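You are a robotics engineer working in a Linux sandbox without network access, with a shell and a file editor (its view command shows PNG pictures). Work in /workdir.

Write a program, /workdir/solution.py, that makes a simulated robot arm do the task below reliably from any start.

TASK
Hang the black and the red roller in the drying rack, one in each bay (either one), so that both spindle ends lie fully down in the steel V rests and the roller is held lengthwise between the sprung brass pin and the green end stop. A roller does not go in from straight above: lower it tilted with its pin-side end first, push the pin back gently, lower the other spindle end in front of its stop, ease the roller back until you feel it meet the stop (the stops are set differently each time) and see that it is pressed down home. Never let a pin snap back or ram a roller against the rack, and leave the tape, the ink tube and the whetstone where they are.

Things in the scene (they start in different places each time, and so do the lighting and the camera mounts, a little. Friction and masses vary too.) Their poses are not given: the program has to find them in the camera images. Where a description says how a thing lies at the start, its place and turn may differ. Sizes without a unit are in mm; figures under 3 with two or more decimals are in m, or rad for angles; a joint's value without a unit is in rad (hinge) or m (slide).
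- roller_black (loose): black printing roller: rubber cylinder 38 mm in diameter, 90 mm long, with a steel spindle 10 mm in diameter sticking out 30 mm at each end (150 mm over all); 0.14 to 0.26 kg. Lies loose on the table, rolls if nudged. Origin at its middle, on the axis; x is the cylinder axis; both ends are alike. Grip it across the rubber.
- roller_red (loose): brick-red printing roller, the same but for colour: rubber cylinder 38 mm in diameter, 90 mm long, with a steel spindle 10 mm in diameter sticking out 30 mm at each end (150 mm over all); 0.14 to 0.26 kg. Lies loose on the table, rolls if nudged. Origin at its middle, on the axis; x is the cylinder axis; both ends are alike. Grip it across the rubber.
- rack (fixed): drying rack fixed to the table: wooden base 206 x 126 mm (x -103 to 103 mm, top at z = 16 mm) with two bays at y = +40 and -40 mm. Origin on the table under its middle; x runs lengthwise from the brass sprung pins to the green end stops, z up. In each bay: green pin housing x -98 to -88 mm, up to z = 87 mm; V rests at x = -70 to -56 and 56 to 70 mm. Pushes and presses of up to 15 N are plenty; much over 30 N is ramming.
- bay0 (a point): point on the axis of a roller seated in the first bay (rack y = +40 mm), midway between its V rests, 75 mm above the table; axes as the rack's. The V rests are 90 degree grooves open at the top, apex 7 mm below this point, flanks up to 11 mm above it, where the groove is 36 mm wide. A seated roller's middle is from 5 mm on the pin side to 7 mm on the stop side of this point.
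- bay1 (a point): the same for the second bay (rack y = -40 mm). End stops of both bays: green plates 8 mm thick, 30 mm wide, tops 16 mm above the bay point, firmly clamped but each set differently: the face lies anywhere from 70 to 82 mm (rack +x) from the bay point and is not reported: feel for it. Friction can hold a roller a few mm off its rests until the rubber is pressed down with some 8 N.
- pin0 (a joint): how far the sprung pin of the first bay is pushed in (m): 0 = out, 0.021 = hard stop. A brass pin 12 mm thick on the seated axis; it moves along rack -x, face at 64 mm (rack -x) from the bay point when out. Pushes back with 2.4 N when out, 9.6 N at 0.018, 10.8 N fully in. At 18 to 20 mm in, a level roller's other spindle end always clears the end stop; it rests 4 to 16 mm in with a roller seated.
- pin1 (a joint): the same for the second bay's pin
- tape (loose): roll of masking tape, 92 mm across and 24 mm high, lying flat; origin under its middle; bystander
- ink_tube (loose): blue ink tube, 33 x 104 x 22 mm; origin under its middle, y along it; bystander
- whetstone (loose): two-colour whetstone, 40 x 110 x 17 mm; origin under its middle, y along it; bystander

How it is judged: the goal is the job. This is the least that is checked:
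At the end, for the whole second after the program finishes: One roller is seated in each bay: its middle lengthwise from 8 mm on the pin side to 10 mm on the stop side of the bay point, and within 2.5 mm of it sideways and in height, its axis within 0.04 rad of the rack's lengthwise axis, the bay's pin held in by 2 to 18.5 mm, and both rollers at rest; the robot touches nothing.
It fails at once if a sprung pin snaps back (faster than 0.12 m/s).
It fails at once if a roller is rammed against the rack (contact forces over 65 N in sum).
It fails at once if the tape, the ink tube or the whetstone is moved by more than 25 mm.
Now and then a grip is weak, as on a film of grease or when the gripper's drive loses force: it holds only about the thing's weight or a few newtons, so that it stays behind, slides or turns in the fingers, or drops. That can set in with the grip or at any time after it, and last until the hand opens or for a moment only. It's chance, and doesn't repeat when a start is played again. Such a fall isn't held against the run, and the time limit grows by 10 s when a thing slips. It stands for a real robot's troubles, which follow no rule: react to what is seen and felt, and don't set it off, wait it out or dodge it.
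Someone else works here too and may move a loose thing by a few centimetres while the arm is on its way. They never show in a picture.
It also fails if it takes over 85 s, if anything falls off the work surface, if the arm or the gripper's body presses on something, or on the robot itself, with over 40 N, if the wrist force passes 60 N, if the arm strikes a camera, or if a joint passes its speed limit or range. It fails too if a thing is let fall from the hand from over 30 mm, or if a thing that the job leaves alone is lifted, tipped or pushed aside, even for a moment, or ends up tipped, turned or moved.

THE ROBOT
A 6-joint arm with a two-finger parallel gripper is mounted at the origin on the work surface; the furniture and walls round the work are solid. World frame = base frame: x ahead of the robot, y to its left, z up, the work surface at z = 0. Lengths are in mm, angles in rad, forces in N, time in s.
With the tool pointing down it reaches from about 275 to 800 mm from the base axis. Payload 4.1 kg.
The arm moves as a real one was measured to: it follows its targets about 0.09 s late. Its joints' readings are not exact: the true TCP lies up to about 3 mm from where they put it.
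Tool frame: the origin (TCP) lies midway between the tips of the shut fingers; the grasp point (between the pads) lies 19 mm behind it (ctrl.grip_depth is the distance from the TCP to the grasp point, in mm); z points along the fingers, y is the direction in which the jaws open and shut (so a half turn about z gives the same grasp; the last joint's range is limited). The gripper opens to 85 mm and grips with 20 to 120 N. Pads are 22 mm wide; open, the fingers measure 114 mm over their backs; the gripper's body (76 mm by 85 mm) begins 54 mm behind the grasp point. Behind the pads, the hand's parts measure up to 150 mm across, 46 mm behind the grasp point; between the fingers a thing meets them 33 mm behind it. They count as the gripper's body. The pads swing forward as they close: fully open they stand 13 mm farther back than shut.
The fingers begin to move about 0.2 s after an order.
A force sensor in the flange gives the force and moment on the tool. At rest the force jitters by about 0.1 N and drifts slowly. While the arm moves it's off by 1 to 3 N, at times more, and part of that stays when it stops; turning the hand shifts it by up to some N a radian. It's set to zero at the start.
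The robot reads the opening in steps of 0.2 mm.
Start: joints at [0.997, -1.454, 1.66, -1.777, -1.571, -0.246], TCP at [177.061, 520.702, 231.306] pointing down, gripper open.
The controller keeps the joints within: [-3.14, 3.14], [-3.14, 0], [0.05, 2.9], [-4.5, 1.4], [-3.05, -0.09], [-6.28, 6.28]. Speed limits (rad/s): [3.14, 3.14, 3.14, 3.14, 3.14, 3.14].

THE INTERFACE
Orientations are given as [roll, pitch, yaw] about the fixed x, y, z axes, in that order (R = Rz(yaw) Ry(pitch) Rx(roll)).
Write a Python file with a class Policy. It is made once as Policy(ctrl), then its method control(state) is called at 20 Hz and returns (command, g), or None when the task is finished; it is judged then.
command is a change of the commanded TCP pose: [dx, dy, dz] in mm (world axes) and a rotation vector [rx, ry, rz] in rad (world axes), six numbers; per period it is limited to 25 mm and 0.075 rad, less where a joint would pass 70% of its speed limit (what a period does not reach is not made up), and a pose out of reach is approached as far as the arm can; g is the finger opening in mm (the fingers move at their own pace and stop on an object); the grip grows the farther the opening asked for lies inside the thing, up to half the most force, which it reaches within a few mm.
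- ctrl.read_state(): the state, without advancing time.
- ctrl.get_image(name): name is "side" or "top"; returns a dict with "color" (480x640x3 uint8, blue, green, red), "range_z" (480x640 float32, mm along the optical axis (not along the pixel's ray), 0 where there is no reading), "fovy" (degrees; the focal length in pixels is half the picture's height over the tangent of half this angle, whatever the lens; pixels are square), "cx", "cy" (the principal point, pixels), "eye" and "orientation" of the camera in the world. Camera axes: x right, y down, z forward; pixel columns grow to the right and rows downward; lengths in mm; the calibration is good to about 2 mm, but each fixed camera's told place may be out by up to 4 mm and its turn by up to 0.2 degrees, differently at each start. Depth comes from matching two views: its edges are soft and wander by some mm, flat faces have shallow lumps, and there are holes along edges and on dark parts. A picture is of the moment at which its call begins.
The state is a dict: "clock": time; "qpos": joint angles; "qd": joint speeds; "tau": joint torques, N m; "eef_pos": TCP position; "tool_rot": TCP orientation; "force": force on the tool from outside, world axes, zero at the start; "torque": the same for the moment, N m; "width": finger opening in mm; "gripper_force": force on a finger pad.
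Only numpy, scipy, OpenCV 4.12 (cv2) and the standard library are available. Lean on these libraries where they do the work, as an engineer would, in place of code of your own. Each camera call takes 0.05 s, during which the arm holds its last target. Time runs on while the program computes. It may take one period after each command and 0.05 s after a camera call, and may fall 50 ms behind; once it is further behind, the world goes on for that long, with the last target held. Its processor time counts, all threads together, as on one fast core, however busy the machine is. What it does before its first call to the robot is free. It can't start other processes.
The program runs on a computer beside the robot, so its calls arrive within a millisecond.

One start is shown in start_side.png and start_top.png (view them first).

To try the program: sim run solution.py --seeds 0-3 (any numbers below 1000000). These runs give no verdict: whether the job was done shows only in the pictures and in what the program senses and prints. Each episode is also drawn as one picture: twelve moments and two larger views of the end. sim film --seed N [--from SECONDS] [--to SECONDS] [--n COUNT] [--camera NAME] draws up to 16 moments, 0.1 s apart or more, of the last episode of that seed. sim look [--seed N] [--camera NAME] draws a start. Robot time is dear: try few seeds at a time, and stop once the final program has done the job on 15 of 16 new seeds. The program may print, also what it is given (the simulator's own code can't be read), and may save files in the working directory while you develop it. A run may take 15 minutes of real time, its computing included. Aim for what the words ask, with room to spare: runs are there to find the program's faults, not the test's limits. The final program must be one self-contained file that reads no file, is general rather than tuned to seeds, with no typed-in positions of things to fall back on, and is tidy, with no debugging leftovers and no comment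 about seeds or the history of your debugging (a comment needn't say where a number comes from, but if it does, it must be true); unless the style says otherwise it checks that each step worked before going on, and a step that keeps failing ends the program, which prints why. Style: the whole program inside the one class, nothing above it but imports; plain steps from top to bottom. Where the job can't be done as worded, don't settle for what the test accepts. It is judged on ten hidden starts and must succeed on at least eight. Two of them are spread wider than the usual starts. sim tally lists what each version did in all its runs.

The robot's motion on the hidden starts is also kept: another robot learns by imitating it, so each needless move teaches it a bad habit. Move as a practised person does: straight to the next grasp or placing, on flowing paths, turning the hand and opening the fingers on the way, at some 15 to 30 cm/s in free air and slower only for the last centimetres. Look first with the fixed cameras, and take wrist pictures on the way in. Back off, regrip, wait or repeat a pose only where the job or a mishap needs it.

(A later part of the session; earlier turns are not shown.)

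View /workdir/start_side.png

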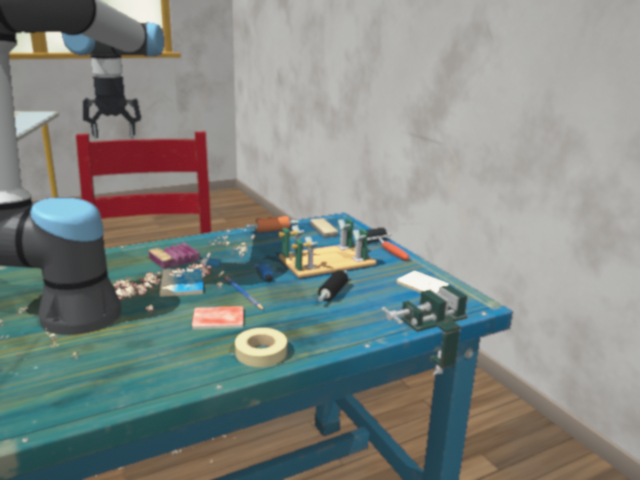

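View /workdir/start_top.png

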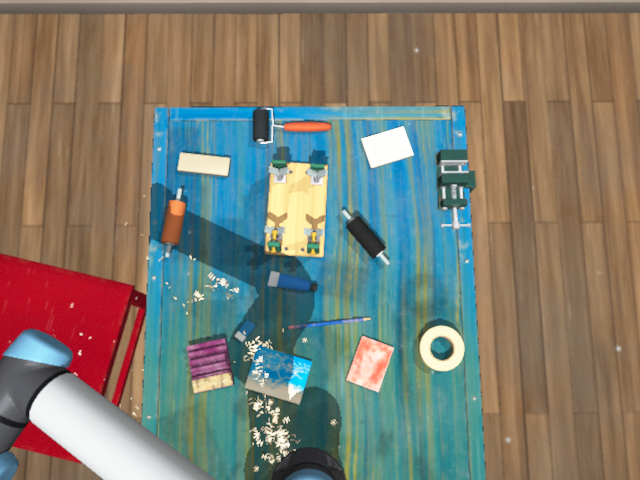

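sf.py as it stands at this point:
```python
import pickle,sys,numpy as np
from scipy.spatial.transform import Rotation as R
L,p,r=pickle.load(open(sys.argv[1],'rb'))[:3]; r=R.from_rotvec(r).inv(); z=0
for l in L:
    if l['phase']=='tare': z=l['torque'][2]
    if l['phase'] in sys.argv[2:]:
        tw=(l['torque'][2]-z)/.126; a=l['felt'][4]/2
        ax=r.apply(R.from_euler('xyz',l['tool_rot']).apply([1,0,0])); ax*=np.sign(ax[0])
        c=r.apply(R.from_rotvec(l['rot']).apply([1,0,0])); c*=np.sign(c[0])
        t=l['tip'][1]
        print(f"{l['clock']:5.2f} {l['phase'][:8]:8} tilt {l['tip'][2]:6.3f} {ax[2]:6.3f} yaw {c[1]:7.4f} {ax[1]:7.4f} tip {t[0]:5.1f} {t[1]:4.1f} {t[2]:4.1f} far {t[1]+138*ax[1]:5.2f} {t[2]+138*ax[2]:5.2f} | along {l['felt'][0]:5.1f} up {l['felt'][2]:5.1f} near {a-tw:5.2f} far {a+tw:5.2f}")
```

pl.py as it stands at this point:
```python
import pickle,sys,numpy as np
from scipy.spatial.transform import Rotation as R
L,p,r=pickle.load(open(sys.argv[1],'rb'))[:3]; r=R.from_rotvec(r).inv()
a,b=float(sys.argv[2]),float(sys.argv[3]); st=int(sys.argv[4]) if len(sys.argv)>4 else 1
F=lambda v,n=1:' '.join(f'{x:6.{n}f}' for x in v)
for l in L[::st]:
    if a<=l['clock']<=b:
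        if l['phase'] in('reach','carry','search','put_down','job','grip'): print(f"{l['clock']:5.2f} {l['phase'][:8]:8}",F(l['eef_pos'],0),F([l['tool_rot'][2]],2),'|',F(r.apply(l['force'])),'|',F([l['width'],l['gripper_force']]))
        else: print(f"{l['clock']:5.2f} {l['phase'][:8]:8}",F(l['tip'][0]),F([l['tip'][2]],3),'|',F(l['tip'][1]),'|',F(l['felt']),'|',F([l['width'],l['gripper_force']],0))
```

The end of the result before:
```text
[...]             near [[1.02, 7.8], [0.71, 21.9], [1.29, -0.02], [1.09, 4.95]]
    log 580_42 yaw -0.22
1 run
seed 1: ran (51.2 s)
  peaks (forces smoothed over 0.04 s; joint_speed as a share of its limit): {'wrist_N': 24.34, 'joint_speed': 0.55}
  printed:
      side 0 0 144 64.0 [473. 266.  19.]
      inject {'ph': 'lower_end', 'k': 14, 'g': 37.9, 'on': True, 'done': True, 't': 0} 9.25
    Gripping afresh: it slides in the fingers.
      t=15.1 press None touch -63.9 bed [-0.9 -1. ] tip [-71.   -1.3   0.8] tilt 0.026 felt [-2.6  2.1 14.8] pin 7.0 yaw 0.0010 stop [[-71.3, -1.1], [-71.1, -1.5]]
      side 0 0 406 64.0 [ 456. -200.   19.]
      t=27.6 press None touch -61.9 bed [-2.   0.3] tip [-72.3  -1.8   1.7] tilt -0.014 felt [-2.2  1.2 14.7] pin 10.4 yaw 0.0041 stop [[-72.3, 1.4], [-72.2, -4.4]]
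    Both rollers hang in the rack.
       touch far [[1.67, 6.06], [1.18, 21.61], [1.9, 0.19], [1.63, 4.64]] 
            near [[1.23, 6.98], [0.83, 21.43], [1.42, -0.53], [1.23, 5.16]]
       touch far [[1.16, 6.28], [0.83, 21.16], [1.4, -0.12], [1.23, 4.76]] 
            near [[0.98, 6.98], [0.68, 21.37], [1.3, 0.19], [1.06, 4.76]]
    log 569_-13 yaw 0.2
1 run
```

```bash
cd /workdir && python3 sf.py logs/L581_-22.pkl lower_end bed_end meet_stop press_home | sed -n 14,70p; python3 pl.py logs/L586_34.pkl 4.5 14 2 | cut -c1-125
```

```text
 9.30 lower_en tilt -0.004  0.016 yaw -0.0000 -0.0002 tip -79.6 -1.2  2.7 far -1.26  4.89 | along   9.4 up  -4.6 near -0.05 far  0.06
 9.35 lower_en tilt -0.009  0.007 yaw -0.0000 -0.0003 tip -79.6 -1.2  2.7 far -1.29  3.75 | along   9.5 up  -4.9 near -0.02 far  0.06
 9.40 lower_en tilt -0.014  0.001 yaw -0.0000 -0.0003 tip -79.6 -1.2  2.7 far -1.28  2.88 | along   9.6 up  -4.6 near  0.08 far -0.07
 9.45 lower_en tilt -0.019 -0.004 yaw  0.0000 -0.0003 tip -79.6 -1.2  2.7 far -1.26  2.17 | along   9.9 up  -4.5 near -0.02 far  0.08
 9.50 lower_en tilt -0.024 -0.009 yaw -0.0000 -0.0002 tip -79.6 -1.2  2.7 far -1.25  1.50 | along  10.0 up  -4.2 near -0.08 far  0.20
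 9.55 lower_en tilt -0.029 -0.014 yaw -0.0000 -0.0002 tip -79.6 -1.2  2.8 far -1.24  0.82 | along   9.5 up  -3.1 near  0.04 far  0.12
 9.60 bed_end  tilt -0.019 -0.019 yaw  0.0008 -0.0002 tip -79.5 -1.2  2.9 far -1.21  0.33 | along   6.2 up   2.6 near -0.30 far  0.93
 9.65 bed_end  tilt -0.020 -0.022 yaw  0.0022  0.0000 tip -79.5 -1.1  3.1 far -1.14  0.03 | along   5.4 up   3.4 near -0.56 far  1.62
 9.70 bed_end  tilt -0.022 -0.020 yaw  0.0032  0.0005 tip -79.5 -1.1  3.0 far -1.07  0.25 | along   8.2 up  -1.8 near -0.54 far  1.08
 9.75 bed_end  tilt -0.024 -0.018 yaw  0.0034  0.0014 tip -79.5 -1.2  2.9 far -0.96  0.39 | along  10.1 up  -3.5 near -0.00 far  0.35
 9.80 bed_end  tilt -0.025 -0.019 yaw  0.0035  0.0024 tip -79.6 -1.2  2.9 far -0.82  0.25 | along   9.7 up  -3.1 near  0.19 far  0.16
 9.85 bed_end  tilt -0.027 -0.020 yaw  0.0039  0.0029 tip -79.5 -1.2  2.9 far -0.80  0.09 | along   9.5 up  -2.1 near -0.14 far  0.48
 9.90 bed_end  tilt -0.028 -0.022 yaw  0.0044  0.0033 tip -79.5 -1.2  2.9 far -0.74 -0.08 | along   8.6 up  -0.4 near -0.24 far  0.62
 9.95 bed_end  tilt -0.028 -0.023 yaw  0.0049  0.0036 tip -79.5 -1.2  3.0 far -0.69 -0.18 | along   7.8 up   0.9 near -0.38 far  0.63
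10.00 bed_end  tilt -0.029 -0.024 yaw  0.0054  0.0040 tip -79.5 -1.2  3.0 far -0.61 -0.29 | along   7.3 up   1.3 near -0.39 far  0.66
10.05 bed_end  tilt -0.030 -0.025 yaw  0.0059  0.0045 tip -79.5 -1.2  3.1 far -0.56 -0.40 | along   7.1 up   1.3 near -0.34 far  0.59
10.10 bed_end  tilt -0.015 -0.026 yaw  0.0059  0.0050 tip -79.5 -1.2  3.1 far -0.50 -0.47 | along   7.2 up   1.8 near -0.29 far  0.46
10.15 bed_end  tilt -0.015 -0.025 yaw  0.0059  0.0055 tip -79.4 -1.2  3.1 far -0.42 -0.37 | along   7.5 up  -0.4 near -0.13 far  0.58
10.20 bed_end  tilt -0.015 -0.019 yaw  0.0059  0.0055 tip -79.5 -1.2  2.8 far -0.44  0.20 | along  10.2 up  -5.0 near  0.03 far  0.18
10.25 bed_end  tilt -0.015 -0.015 yaw  0.0059  0.0056 tip -79.6 -1.2  2.8 far -0.47  0.81 | along  10.7 up  -4.8 near -0.10 far  0.03
10.30 meet_sto tilt -0.015 -0.013 yaw  0.0059  0.0057 tip -79.6 -1.2  2.8 far -0.44  0.97 | along  10.6 up  -5.0 near -0.25 far  0.08
10.35 meet_sto tilt -0.015 -0.013 yaw  0.0059  0.0057 tip -79.6 -1.2  2.8 far -0.45  1.01 | along   9.9 up  -4.8 near -0.35 far  0.17
10.40 meet_sto tilt -0.015 -0.013 yaw  0.0059  0.0057 tip -79.4 -1.2  2.7 far -0.43  0.93 | along   9.5 up  -4.7 near -0.31 far  0.06
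10.45 meet_sto tilt -0.015 -0.013 yaw  0.0059  0.0057 tip -78.9 -1.2  2.7 far -0.43  0.91 | along   8.6 up  -4.8 near -0.27 far  0.16
10.50 meet_sto tilt -0.015 -0.013 yaw  0.0059  0.0057 tip -78.4 -1.2  2.7 far -0.41  0.87 | along   8.3 up  -4.1 near -0.16 far  0.11
10.55 meet_sto tilt -0.015 -0.013 yaw  0.0059  0.0057 tip -77.8 -1.2  2.7 far -0.39  0.84 | along   7.5 up  -4.4 near -0.13 far  0.17
10.60 meet_sto tilt -0.015 -0.013 yaw  0.0059  0.0058 tip -77.2 -1.2  2.7 far -0.37  0.81 | along   7.1 up  -4.5 near  0.03 far  0.12
10.65 meet_sto tilt -0.015 -0.014 yaw  0.0059  0.0057 tip -76.7 -1.2  2.7 far -0.37  0.78 | along   7.5 up  -4.7 near  0.22 far -0.05
10.70 meet_sto tilt -0.015 -0.014 yaw  0.0059  0.0058 tip -76.0 -1.2  2.7 far -0.37  0.79 | along   7.2 up  -4.0 near  0.24 far -0.03
10.75 meet_sto tilt -0.015 -0.014 yaw  0.0059  0.0057 tip -75.5 -1.2  2.6 far -0.37  0.77 | along   6.2 up  -4.3 near  0.32 far -0.19
10.80 meet_sto tilt -0.015 -0.014 yaw  0.0059  0.0058 tip -74.9 -1.2  2.7 far -0.37  0.77 | along   6.6 up  -4.3 near  0.28 far -0.12
10.85 meet_sto tilt -0.015 -0.014 yaw  0.0059  0.0057 tip -74.3 -1.2  2.6 far -0.38  0.77 | along   6.3 up  -4.7 near  0.24 far  0.00
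10.90 meet_sto tilt -0.015 -0.014 yaw  0.0059  0.0057 tip -73.7 -1.2  2.6 far -0.39  0.72 | along   6.1 up  -4.5 near  0.08 far  0.09
10.95 meet_sto tilt -0.015 -0.014 yaw  0.0059  0.0057 tip -73.1 -1.2  2.6 far -0.38  0.74 | along   6.5 up  -4.1 near  0.23 far -0.07
11.00 meet_sto tilt -0.015 -0.014 yaw  0.0059  0.0057 tip -72.5 -1.2  2.6 far -0.37  0.74 | along   5.8 up  -4.3 near  0.28 far -0.12
11.05 meet_sto tilt -0.015 -0.014 yaw  0.0059  0.0058 tip -71.9 -1.2  2.6 far -0.37  0.70 | along   5.5 up  -4.4 near  0.30 far -0.17
11.10 meet_sto tilt -0.015 -0.014 yaw  0.0059  0.0058 tip -71.3 -1.2  2.6 far -0.38  0.73 | along   5.2 up  -4.3 near  0.15 far  0.01
11.15 meet_sto tilt -0.015 -0.014 yaw  0.0059  0.0058 tip -70.8 -1.2  2.6 far -0.38  0.70 | along   5.6 up  -4.5 near  0.22 far -0.05
11.20 press_ho tilt -0.015 -0.015 yaw  0.0059  0.0058 tip -70.4 -1.2  2.6 far -0.37  0.59 | along  -4.6 up   2.0 near -0.02 far -0.36
11.25 press_ho tilt -0.015 -0.016 yaw  0.0059  0.0059 tip -70.3 -1.2  2.7 far -0.35  0.49 | along  -8.1 up   5.5 near -0.08 far -0.62
11.30 press_ho tilt -0.015 -0.015 yaw  0.0059  0.0058 tip -70.5 -1.2  2.6 far -0.36  0.50 | along  -1.8 up   3.2 near -0.19 far -0.41
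11.35 press_ho tilt -0.015 -0.014 yaw  0.0059  0.0058 tip -70.5 -1.2  2.5 far -0.36  0.53 | along  -0.3 up   4.1 near -0.41 far -0.02
11.40 press_ho tilt -0.015 -0.014 yaw  0.0059  0.0058 tip -70.5 -1.2  2.3 far -0.37  0.45 | along  -0.3 up   5.4 near -0.39 far -0.05
11.45 press_ho tilt -0.015 -0.013 yaw  0.0059  0.0058 tip -70.5 -1.2  2.2 far -0.38  0.36 | along  -2.8 up   9.5 near -0.33 far -0.20
11.50 press_ho tilt -0.015 -0.013 yaw  0.0059  0.0058 tip -70.5 -1.2  2.1 far -0.38  0.33 | along  -4.2 up  12.6 near -0.21 far -0.41
11.55 press_ho tilt -0.015 -0.013 yaw  0.0059  0.0058 tip -70.5 -1.2  2.1 far -0.37  0.33 | along  -5.2 up  14.0 near -0.51 far -0.18
11.60 press_ho tilt -0.015 -0.013 yaw  0.0059  0.0058 tip -70.5 -1.2  2.0 far -0.40  0.30 | along  -5.0 up  14.4 near -0.35 far -0.37
11.65 press_ho tilt -0.015 -0.012 yaw  0.0059  0.0059 tip -70.5 -1.2  2.0 far -0.36  0.32 | along  -4.6 up  14.5 near -0.40 far -0.34
11.70 press_ho tilt -0.015 -0.012 yaw  0.0059  0.0058 tip -70.5 -1.2  2.0 far -0.40  0.34 | along  -4.1 up  14.2 near -0.31 far -0.35
11.75 press_ho tilt -0.015 -0.012 yaw  0.0059  0.0058 tip -70.5 -1.2  2.0 far -0.39  0.34 | along  -3.4 up  14.2 near -0.47 far -0.23
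11.80 press_ho tilt -0.015 -0.012 yaw  0.0059  0.0059 tip -70.5 -1.2  2.0 far -0.38  0.33 | along  -3.4 up  14.3 near -0.49 far -0.18
11.85 press_ho tilt -0.015 -0.012 yaw  0.0059  0.0059 tip -70.5 -1.2  2.0 far -0.38  0.32 | along  -3.1 up  14.8 near -0.49 far -0.12
11.90 press_ho tilt -0.015 -0.012 yaw  0.0059  0.0059 tip -70.5 -1.2  2.0 far -0.40  0.34 | along  -2.7 up  14.7 near -0.48 far -0.06
19.90 lower_en tilt  0.174  0.191 yaw  0.0059  0.0058 tip -81.8 -1.1  2.1 far -0.26 28.42 | along  10.4 up  -2.9 near -0.32 far -0.08
19.95 lower_en tilt  0.158  0.189 yaw  0.0059  0.0058 tip -82.2 -1.0  2.1 far -0.20 28.22 | along   9.9 up  -2.3 near -0.61 far  0.05
20.00 lower_en tilt  0.142  0.180 yaw  0.0059  0.0058 tip -82.5 -1.0  2.1 far -0.17 26.99 | along   9.9 up  -3.0 near -0.25 far  0.07
20.05 lower_en tilt  0.126  0.167 yaw  0.0059  0.0058 tip -82.5 -1.0  2.1 far -0.19 25.12 | along   9.6 up  -3.7 near  0.12 far -0.16
 4.55 carry       570    120    138  -0.00 |    1.3   -2.2   -0.9 |   36.5   49.6
 4.65 carry       587    100    133  -0.00 |    1.6   -2.6   -0.3 |   36.5   49.6
 4.75 carry       599     85    125  -0.00 |    1.4   -4.2   -0.2 |   36.5   49.6
 4.85 carry       606     77    114  -0.00 |    1.1   -3.9   -1.7 |   36.5   49.6
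 4.95 carry       608     74    105  -0.00 |    0.9   -2.9   -2.0 |   36.5   49.6
 5.05 settle    -53.0    0.0   15.0  0.300 |  -53.3    0.0   16.1 |    0.0    0.0    0.0    0.0    0.0 |     37     50
 5.15 tare      -53.0    0.0   15.0  0.300 |  -53.2   -0.0   14.8 |    0.0    0.0    0.0    0.0    0.0 |     37     50
 5.25 find_pin  -53.6    0.0   13.5  0.300 |  -53.1    0.0   14.8 |    0.0   -0.0   -0.0    0.0   -0.0 |     37     50
 5.35 find_pin  -54.8    0.0   10.5  0.300 |  -53.4    0.0   14.0 |    0.5   -0.6    0.5    0.1    0.0 |     37     50
 5.45 find_pin  -56.0    0.0    7.5  0.300 |  -54.6    0.0   11.2 |   -0.7   -0.3    0.1    0.1    0.0 |     37     50
 5.55 find_pin  -57.2    0.0    4.5  0.300 |  -55.8    0.0    8.2 |   -0.1   -0.2    0.1    0.1   -0.1 |     37     50
 5.65 find_pin  -58.8    0.0    4.0  0.300 |  -57.0    0.0    5.2 |   -0.4    0.4   -0.8   -0.1   -0.1 |     37     50
 5.75 find_pin  -60.8    0.0    4.0  0.300 |  -58.5    0.0    3.9 |    0.2    0.5   -0.2    0.0   -0.0 |     37     50
 5.85 find_pin  -62.8    0.0    4.0  0.300 |  -60.4    0.0    3.8 |    0.5   -0.1   -0.2   -0.0    0.0 |     37     50
 5.95 find_pin  -63.7    0.0    3.9  0.300 |  -62.2    0.0    3.9 |    2.8   -0.2    0.2    2.8    0.0 |     37     50
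 6.05 find_pin  -63.7    0.0    3.9  0.300 |  -63.4   -0.0    4.0 |    2.6    0.1    0.2    3.0   -0.0 |     37     49
 6.15 bed_tip   -61.1    0.0    2.6  0.300 |  -63.4    0.0    3.9 |    1.9    0.2    0.7    2.5   -0.0 |     37     49
 6.25 bed_tip   -59.3    0.0    1.4  0.300 |  -61.9    0.0    2.9 |   -0.1   -0.7   -0.1   -0.3   -0.3 |     37     49
 6.35 bed_tip   -59.3    0.0    0.1  0.300 |  -59.9   -0.0    1.6 |    0.4   -0.8   -0.5   -0.0   -0.1 |     37     48
 6.45 bed_tip   -59.3   -0.0   -1.2  0.300 |  -59.4   -0.0    0.3 |    0.3   -0.6    0.0    0.3   -0.3 |     37     47
 6.55 bed_tip   -59.3   -0.0   -2.5  0.300 |  -59.4   -0.0   -1.0 |    0.2   -0.6   -0.0    0.3   -0.2 |     37     47
 6.65 bed_tip   -59.3   -0.0   -3.8  0.300 |  -59.4   -0.1   -2.3 |    0.3   -1.1    0.2    0.2   -0.3 |     37     46
 6.75 bed_tip   -59.3   -0.1   -5.1  0.300 |  -59.4   -0.1   -3.6 |    0.5   -0.6    0.8    0.3   -0.4 |     37     45
 6.85 bed_tip   -59.3   -0.3   -4.6  0.300 |  -59.2   -0.3   -4.5 |   -1.0   -2.3    5.9    0.4   -1.8 |     37     46
 6.95 bed_tip   -59.3   -0.5   -4.6  0.300 |  -59.2   -0.4   -4.5 |   -0.1   -1.2    3.9    0.7   -0.8 |     37     46
 7.05 bed_tip   -59.3   -0.5   -5.2  0.300 |  -59.2   -0.5   -4.5 |    0.5   -0.5    2.8    0.8   -0.5 |     37     46
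 7.15 bed_tip   -59.3   -0.7   -5.2  0.300 |  -59.1   -0.6   -4.8 |   -1.1   -1.8    5.4    0.4   -1.2 |     36     49
 7.25 bed_tip   -59.3   -0.8   -5.0  0.300 |  -59.1   -0.8   -5.0 |   -0.6   -1.5    4.3    0.9   -0.9 |     36     49
 7.35 bed_tip   -59.3   -0.9   -5.5  0.300 |  -59.2   -0.9   -4.9 |    0.2   -1.5    3.0    1.2   -0.5 |     36     49
 7.45 bed_tip   -59.3   -1.0   -5.5  0.300 |  -59.1   -1.0   -5.2 |   -0.5   -1.6    5.3    0.7   -1.1 |     36     49
 7.55 bed_tip   -59.3   -1.2   -5.5  0.300 |  -59.1   -1.1   -5.3 |   -0.2   -1.3    4.1    1.1   -0.8 |     36     49
 7.65 bed_tip   -59.3   -1.2   -5.7  0.300 |  -59.1   -1.2   -5.3 |    0.0   -0.8    3.8    1.2   -0.6 |     36     49
 7.75 bed_tip   -59.3   -1.3   -5.6  0.300 |  -59.1   -1.3   -5.4 |   -0.5   -0.8    5.2    0.8   -0.3 |     36     49
 7.85 push_pin  -62.3   -1.3   -3.2  0.284 |  -59.2   -1.3   -5.3 |    2.4   -1.3    2.5    2.9   -0.8 |     36     49
 7.95 push_pin  -65.3   -1.3   -1.4  0.268 |  -61.4   -1.3   -3.9 |    3.8   -0.4   -0.1    3.5   -0.3 |     36     50
 8.05 push_pin  -68.3   -1.3   -1.4  0.252 |  -64.3   -1.3   -1.9 |    2.5    0.1    0.5    2.4   -0.2 |     36     50
 8.15 push_pin  -71.3   -1.3   -1.4  0.236 |  -67.2   -1.3   -1.3 |    5.1   -0.3    0.0    4.7   -0.3 |     36     64
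 8.25 push_pin  -74.3   -1.3   -1.4  0.220 |  -70.0   -1.3   -1.2 |    6.7    0.3    2.1    7.7   -0.2 |     36     64
 8.35 push_pin  -76.9   -1.3   -1.4  0.222 |  -72.3   -1.4   -0.6 |    9.2   -0.2    8.2   11.8    0.2 |     36     64
 8.45 push_pin  -79.2   -1.3   -1.4  0.224 |  -74.8   -1.4   -0.4 |    8.7    0.7    3.6   10.4    0.4 |     36     64
 8.55 meet_sto  -80.1   -1.3   -1.4  0.216 |  -77.8   -1.4   -0.8 |    8.8   -0.1   -0.7    8.2   -0.5 |     36     64
 8.65 meet_sto  -78.9   -1.3   -1.4  0.216 |  -79.4   -1.4   -1.0 |    8.8   -0.2   -1.3    8.4   -0.4 |     36     64
 8.75 meet_sto  -77.7   -1.3   -1.4  0.216 |  -78.6   -1.4   -1.1 |    8.4   -0.3   -1.0    8.2   -0.0 |     36     64
 8.85 meet_sto  -77.0   -1.3   -1.4  0.216 |  -77.6   -1.3   -1.2 |    1.6    0.2    3.4    2.5   -0.1 |     36     64
 8.95 meet_sto  -77.0   -1.3   -0.8  0.216 |  -77.1   -1.3   -1.2 |   -6.3    0.0    8.3   -4.1   -0.6 |     36     65
 9.05 regrip    -77.5   -1.3   -0.8  0.192 |  -77.3   -1.3   -0.9 |   -3.0   -0.4    4.3   -1.3   -0.9 |     36     65
 9.15 release   -77.5   -1.3   -0.8  0.192 |  -77.3   -1.3   -0.4 |  -11.0   -0.1   15.4   -6.2   -0.4 |     36     65
 9.25 release   -77.5   -1.3   -0.8  0.192 |  -77.3   -1.4   -0.1 |  -12.8   -0.4   17.3   -7.3   -0.8 |     36     66
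 9.35 release   -77.5   -1.3   -0.8  0.192 |  -77.4   -1.3   -0.4 |    0.8    0.8    1.7    1.2   -0.1 |     42      0
 9.45 regrip    -75.4   -1.3   -1.1  0.162 |  -77.5   -1.3   -0.8 |    0.2    1.0    1.9    0.8   -0.1 |     54      0
 9.55 regrip    -73.2   -1.3   -1.5  0.131 |  -76.0   -1.3   -1.0 |    0.6    0.6    1.2    1.1   -0.2 |     54      0
 9.65 regrip    -71.1   -1.3   -1.8  0.101 |  -73.8   -1.3   -1.4 |    0.3   -0.7    0.9    1.4    0.0 |     54      0
 9.75 regrip    -69.0   -1.3   -2.2  0.070 |  -71.7   -1.3   -1.8 |    0.6   -0.3    1.9    1.6   -0.1 |     54      0
 9.85 regrip    -66.8   -1.3   -2.6  0.040 |  -69.5   -1.3   -2.1 |    1.3    0.2    1.8    1.8   -0.0 |     54      0
 9.95 settle    -66.8   -1.3   -2.6  0.040 |  -67.4   -1.3   -2.5 |    1.8   -0.1    0.4    2.3   -0.0 |     54      0
10.05 tare      -66.8   -1.3   -2.6  0.040 |  -66.7   -1.3   -2.6 |    1.7    0.5    0.4    2.0   -0.1 |     54      0
10.15 grip        595     72     62  -0.00 |    2.6   -2.3    0.1 |   54.1    0.0
10.25 grip        595     72     62  -0.00 |    2.4   -2.3   -0.1 |   54.1    0.0
10.35 grip        595     72     62  -0.00 |    2.4   -1.9    0.0 |   54.1    0.0
10.45 grip        595     72     62  -0.00 |    2.3   -2.5    0.1 |   40.8    0.0
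10.55 push_pin  -69.8   -1.3   -1.4  0.040 |  -67.0   -1.3   -2.6 |    4.3   -0.6   -4.3    4.0   -0.1 |     37     60
10.65 push_pin  -72.8   -1.3   -1.4  0.040 |  -68.4   -1.4   -1.4 |    7.8   -1.2   -2.7    8.3   -0.2 |     37     60
10.75 push_pin  -75.5   -1.3   -1.4  0.040 |  -71.3   -1.4   -1.2 |    9.2   -1.1   -2.6    9.5   -0.3 |     37     60
10.85 push_pin  -77.0   -1.3   -1.4  0.040 |  -73.9   -1.4   -1.1 |   10.2   -1.0   -2.7   10.4   -0.4 |     37     60
10.95 push_pin  -78.2   -1.3   -1.4  0.040 |  -75.6   -1.4   -1.1 |   10.7   -0.9   -2.3   11.1   -0.4 |     37     60
11.05 push_pin  -76.6   -1.3   -1.4  0.040 |  -76.1   -1.5   -0.8 |   19.7   -0.5   -1.8   19.9    0.0 |     37     60
11.15 push_pin  -74.9   -1.3   -1.4  0.040 |  -75.8   -1.4   -0.9 |   11.1   -0.7   -2.4   11.0   -0.1 |     37     60
11.25 lower_en  -74.9   -1.3   -1.4  0.022 |  -74.6   -1.4   -1.1 |    9.8   -0.5   -2.2   10.4   -0.1 |     37     60
11.35 lower_en  -74.9   -1.3   -1.4  0.004 |  -74.2   -1.4   -1.1 |   10.2   -0.6   -2.6   10.2   -0.2 |     37     60
11.45 lower_en  -74.9   -1.3   -1.4 -0.014 |  -74.2   -1.4   -1.2 |    9.4   -1.1   -2.0   10.6   -0.2 |     37     60
11.55 lower_en  -74.9   -1.3   -1.4 -0.032 |  -74.2   -1.4   -1.2 |    9.9   -1.0   -2.5   10.7   -0.3 |     37     60
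11.65 lower_en  -74.9   -1.3   -1.4 -0.050 |  -74.2   -1.4   -1.3 |    9.9   -1.1   -3.2   10.9   -0.2 |     37     60
11.75 lower_en  -74.9   -1.3   -1.4 -0.068 |  -74.2   -1.4   -1.3 |   10.2   -0.3   -4.1   11.0   -0.4 |     37     60
11.85 lower_en  -74.9   -1.3   -1.4 -0.086 |  -74.2   -1.4   -1.3 |   10.3   -0.5   -5.2   11.0   -0.3 |     37     60
11.95 lower_en  -74.9   -1.3   -1.4 -0.104 |  -74.2   -1.4   -1.3 |    9.9   -0.6   -3.9   11.0   -0.8 |     37     60
12.05 lower_en  -74.9   -1.3   -1.4 -0.122 |  -74.2   -1.5   -1.3 |   10.3   -0.9   -3.7   10.8   -1.0 |     37     60
12.15 bed_end   -74.9   -1.3   -1.4 -0.106 |  -74.0   -1.4   -0.9 |    2.6   -0.3    8.7    2.7    0.4 |     37     61
12.25 bed_end   -74.9   -1.3   -1.4 -0.110 |  -74.1   -1.4   -1.2 |   10.6   -1.8   -3.6   11.9   -1.3 |     37     61
12.35 bed_end   -74.9   -1.3   -1.4 -0.094 |  -74.0   -1.5   -1.2 |    9.6   -1.8   -3.3   10.2   -1.1 |     37     60
12.45 bed_end   -74.9   -1.3   -1.4 -0.094 |  -74.1   -1.5   -1.3 |   11.2   -2.1   -4.0   12.1   -1.2 |     37     60
12.55 meet_sto  -73.7   -1.4   -1.4 -0.094 |  -74.1   -1.5   -1.3 |   10.0   -2.2   -4.2   11.4   -1.1 |     37     60
12.65 meet_sto  -73.1   -1.4   -1.4 -0.094 |  -73.5   -1.5   -1.3 |    8.4   -1.3   -4.7    9.5   -0.5 |     37     60
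12.75 meet_sto  -72.6   -1.4   -1.4 -0.094 |  -72.7   -1.5   -1.4 |    8.0   -1.2   -4.4    9.0   -0.1 |     37     60
12.85 meet_sto  -71.7   -1.4   -1.4 -0.094 |  -72.2   -1.5   -1.4 |    8.1   -1.1   -4.3    8.7   -0.2 |     37     60
12.95 meet_sto  -70.5   -1.4   -1.4 -0.094 |  -71.5   -1.5   -1.4 |    7.2   -1.0   -3.8    8.3   -0.1 |     37     60
13.05 meet_sto  -69.3   -1.4   -1.4 -0.094 |  -70.4   -1.5   -1.4 |    6.5   -0.8   -4.1    7.8   -0.0 |     37     60
13.15 meet_sto  -68.1   -1.4   -1.4 -0.094 |  -69.3   -1.5   -1.4 |    5.7   -0.6   -4.4    7.2   -0.0 |     37     60
13.25 press_ho  -68.6   -1.4   -1.7 -0.094 |  -68.3   -1.5   -1.4 |   -2.3   -0.9    1.5   -1.0   -0.4 |     37     61
13.35 press_ho  -68.7   -1.4   -2.2 -0.094 |  -68.3   -1.5   -1.5 |   -1.4   -0.8    4.0   -0.2   -0.5 |     37     61
13.45 press_ho  -68.7   -1.4   -2.7 -0.094 |  -68.3   -1.5   -1.7 |    0.4   -1.3    5.1    1.3   -0.6 |     37     61
13.55 press_ho  -68.7   -1.4   -3.1 -0.094 |  -68.3   -1.6   -2.1 |   -0.3   -1.5    8.1   -0.0   -0.6 |     37     61
13.65 press_ho  -68.8   -1.4   -3.3 -0.094 |  -68.3   -1.6   -2.3 |   -3.5   -1.5   13.1   -3.5   -0.6 |     37     62
13.75 press_ho  -68.9   -1.4   -3.3 -0.094 |  -68.3   -1.6   -2.3 |   -4.3   -1.4   15.2   -4.1   -0.6 |     37     62
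13.85 press_ho  -69.0   -1.4   -3.4 -0.094 |  -68.3   -1.6   -2.4 |   -3.2   -1.4   14.4   -3.2   -0.7 |     37     62
13.95 press_ho  -69.0   -1.4   -3.4 -0.094 |  -68.3   -1.6   -2.4 |   -2.5   -1.3   14.8   -2.7   -0.7 |     37     62
```

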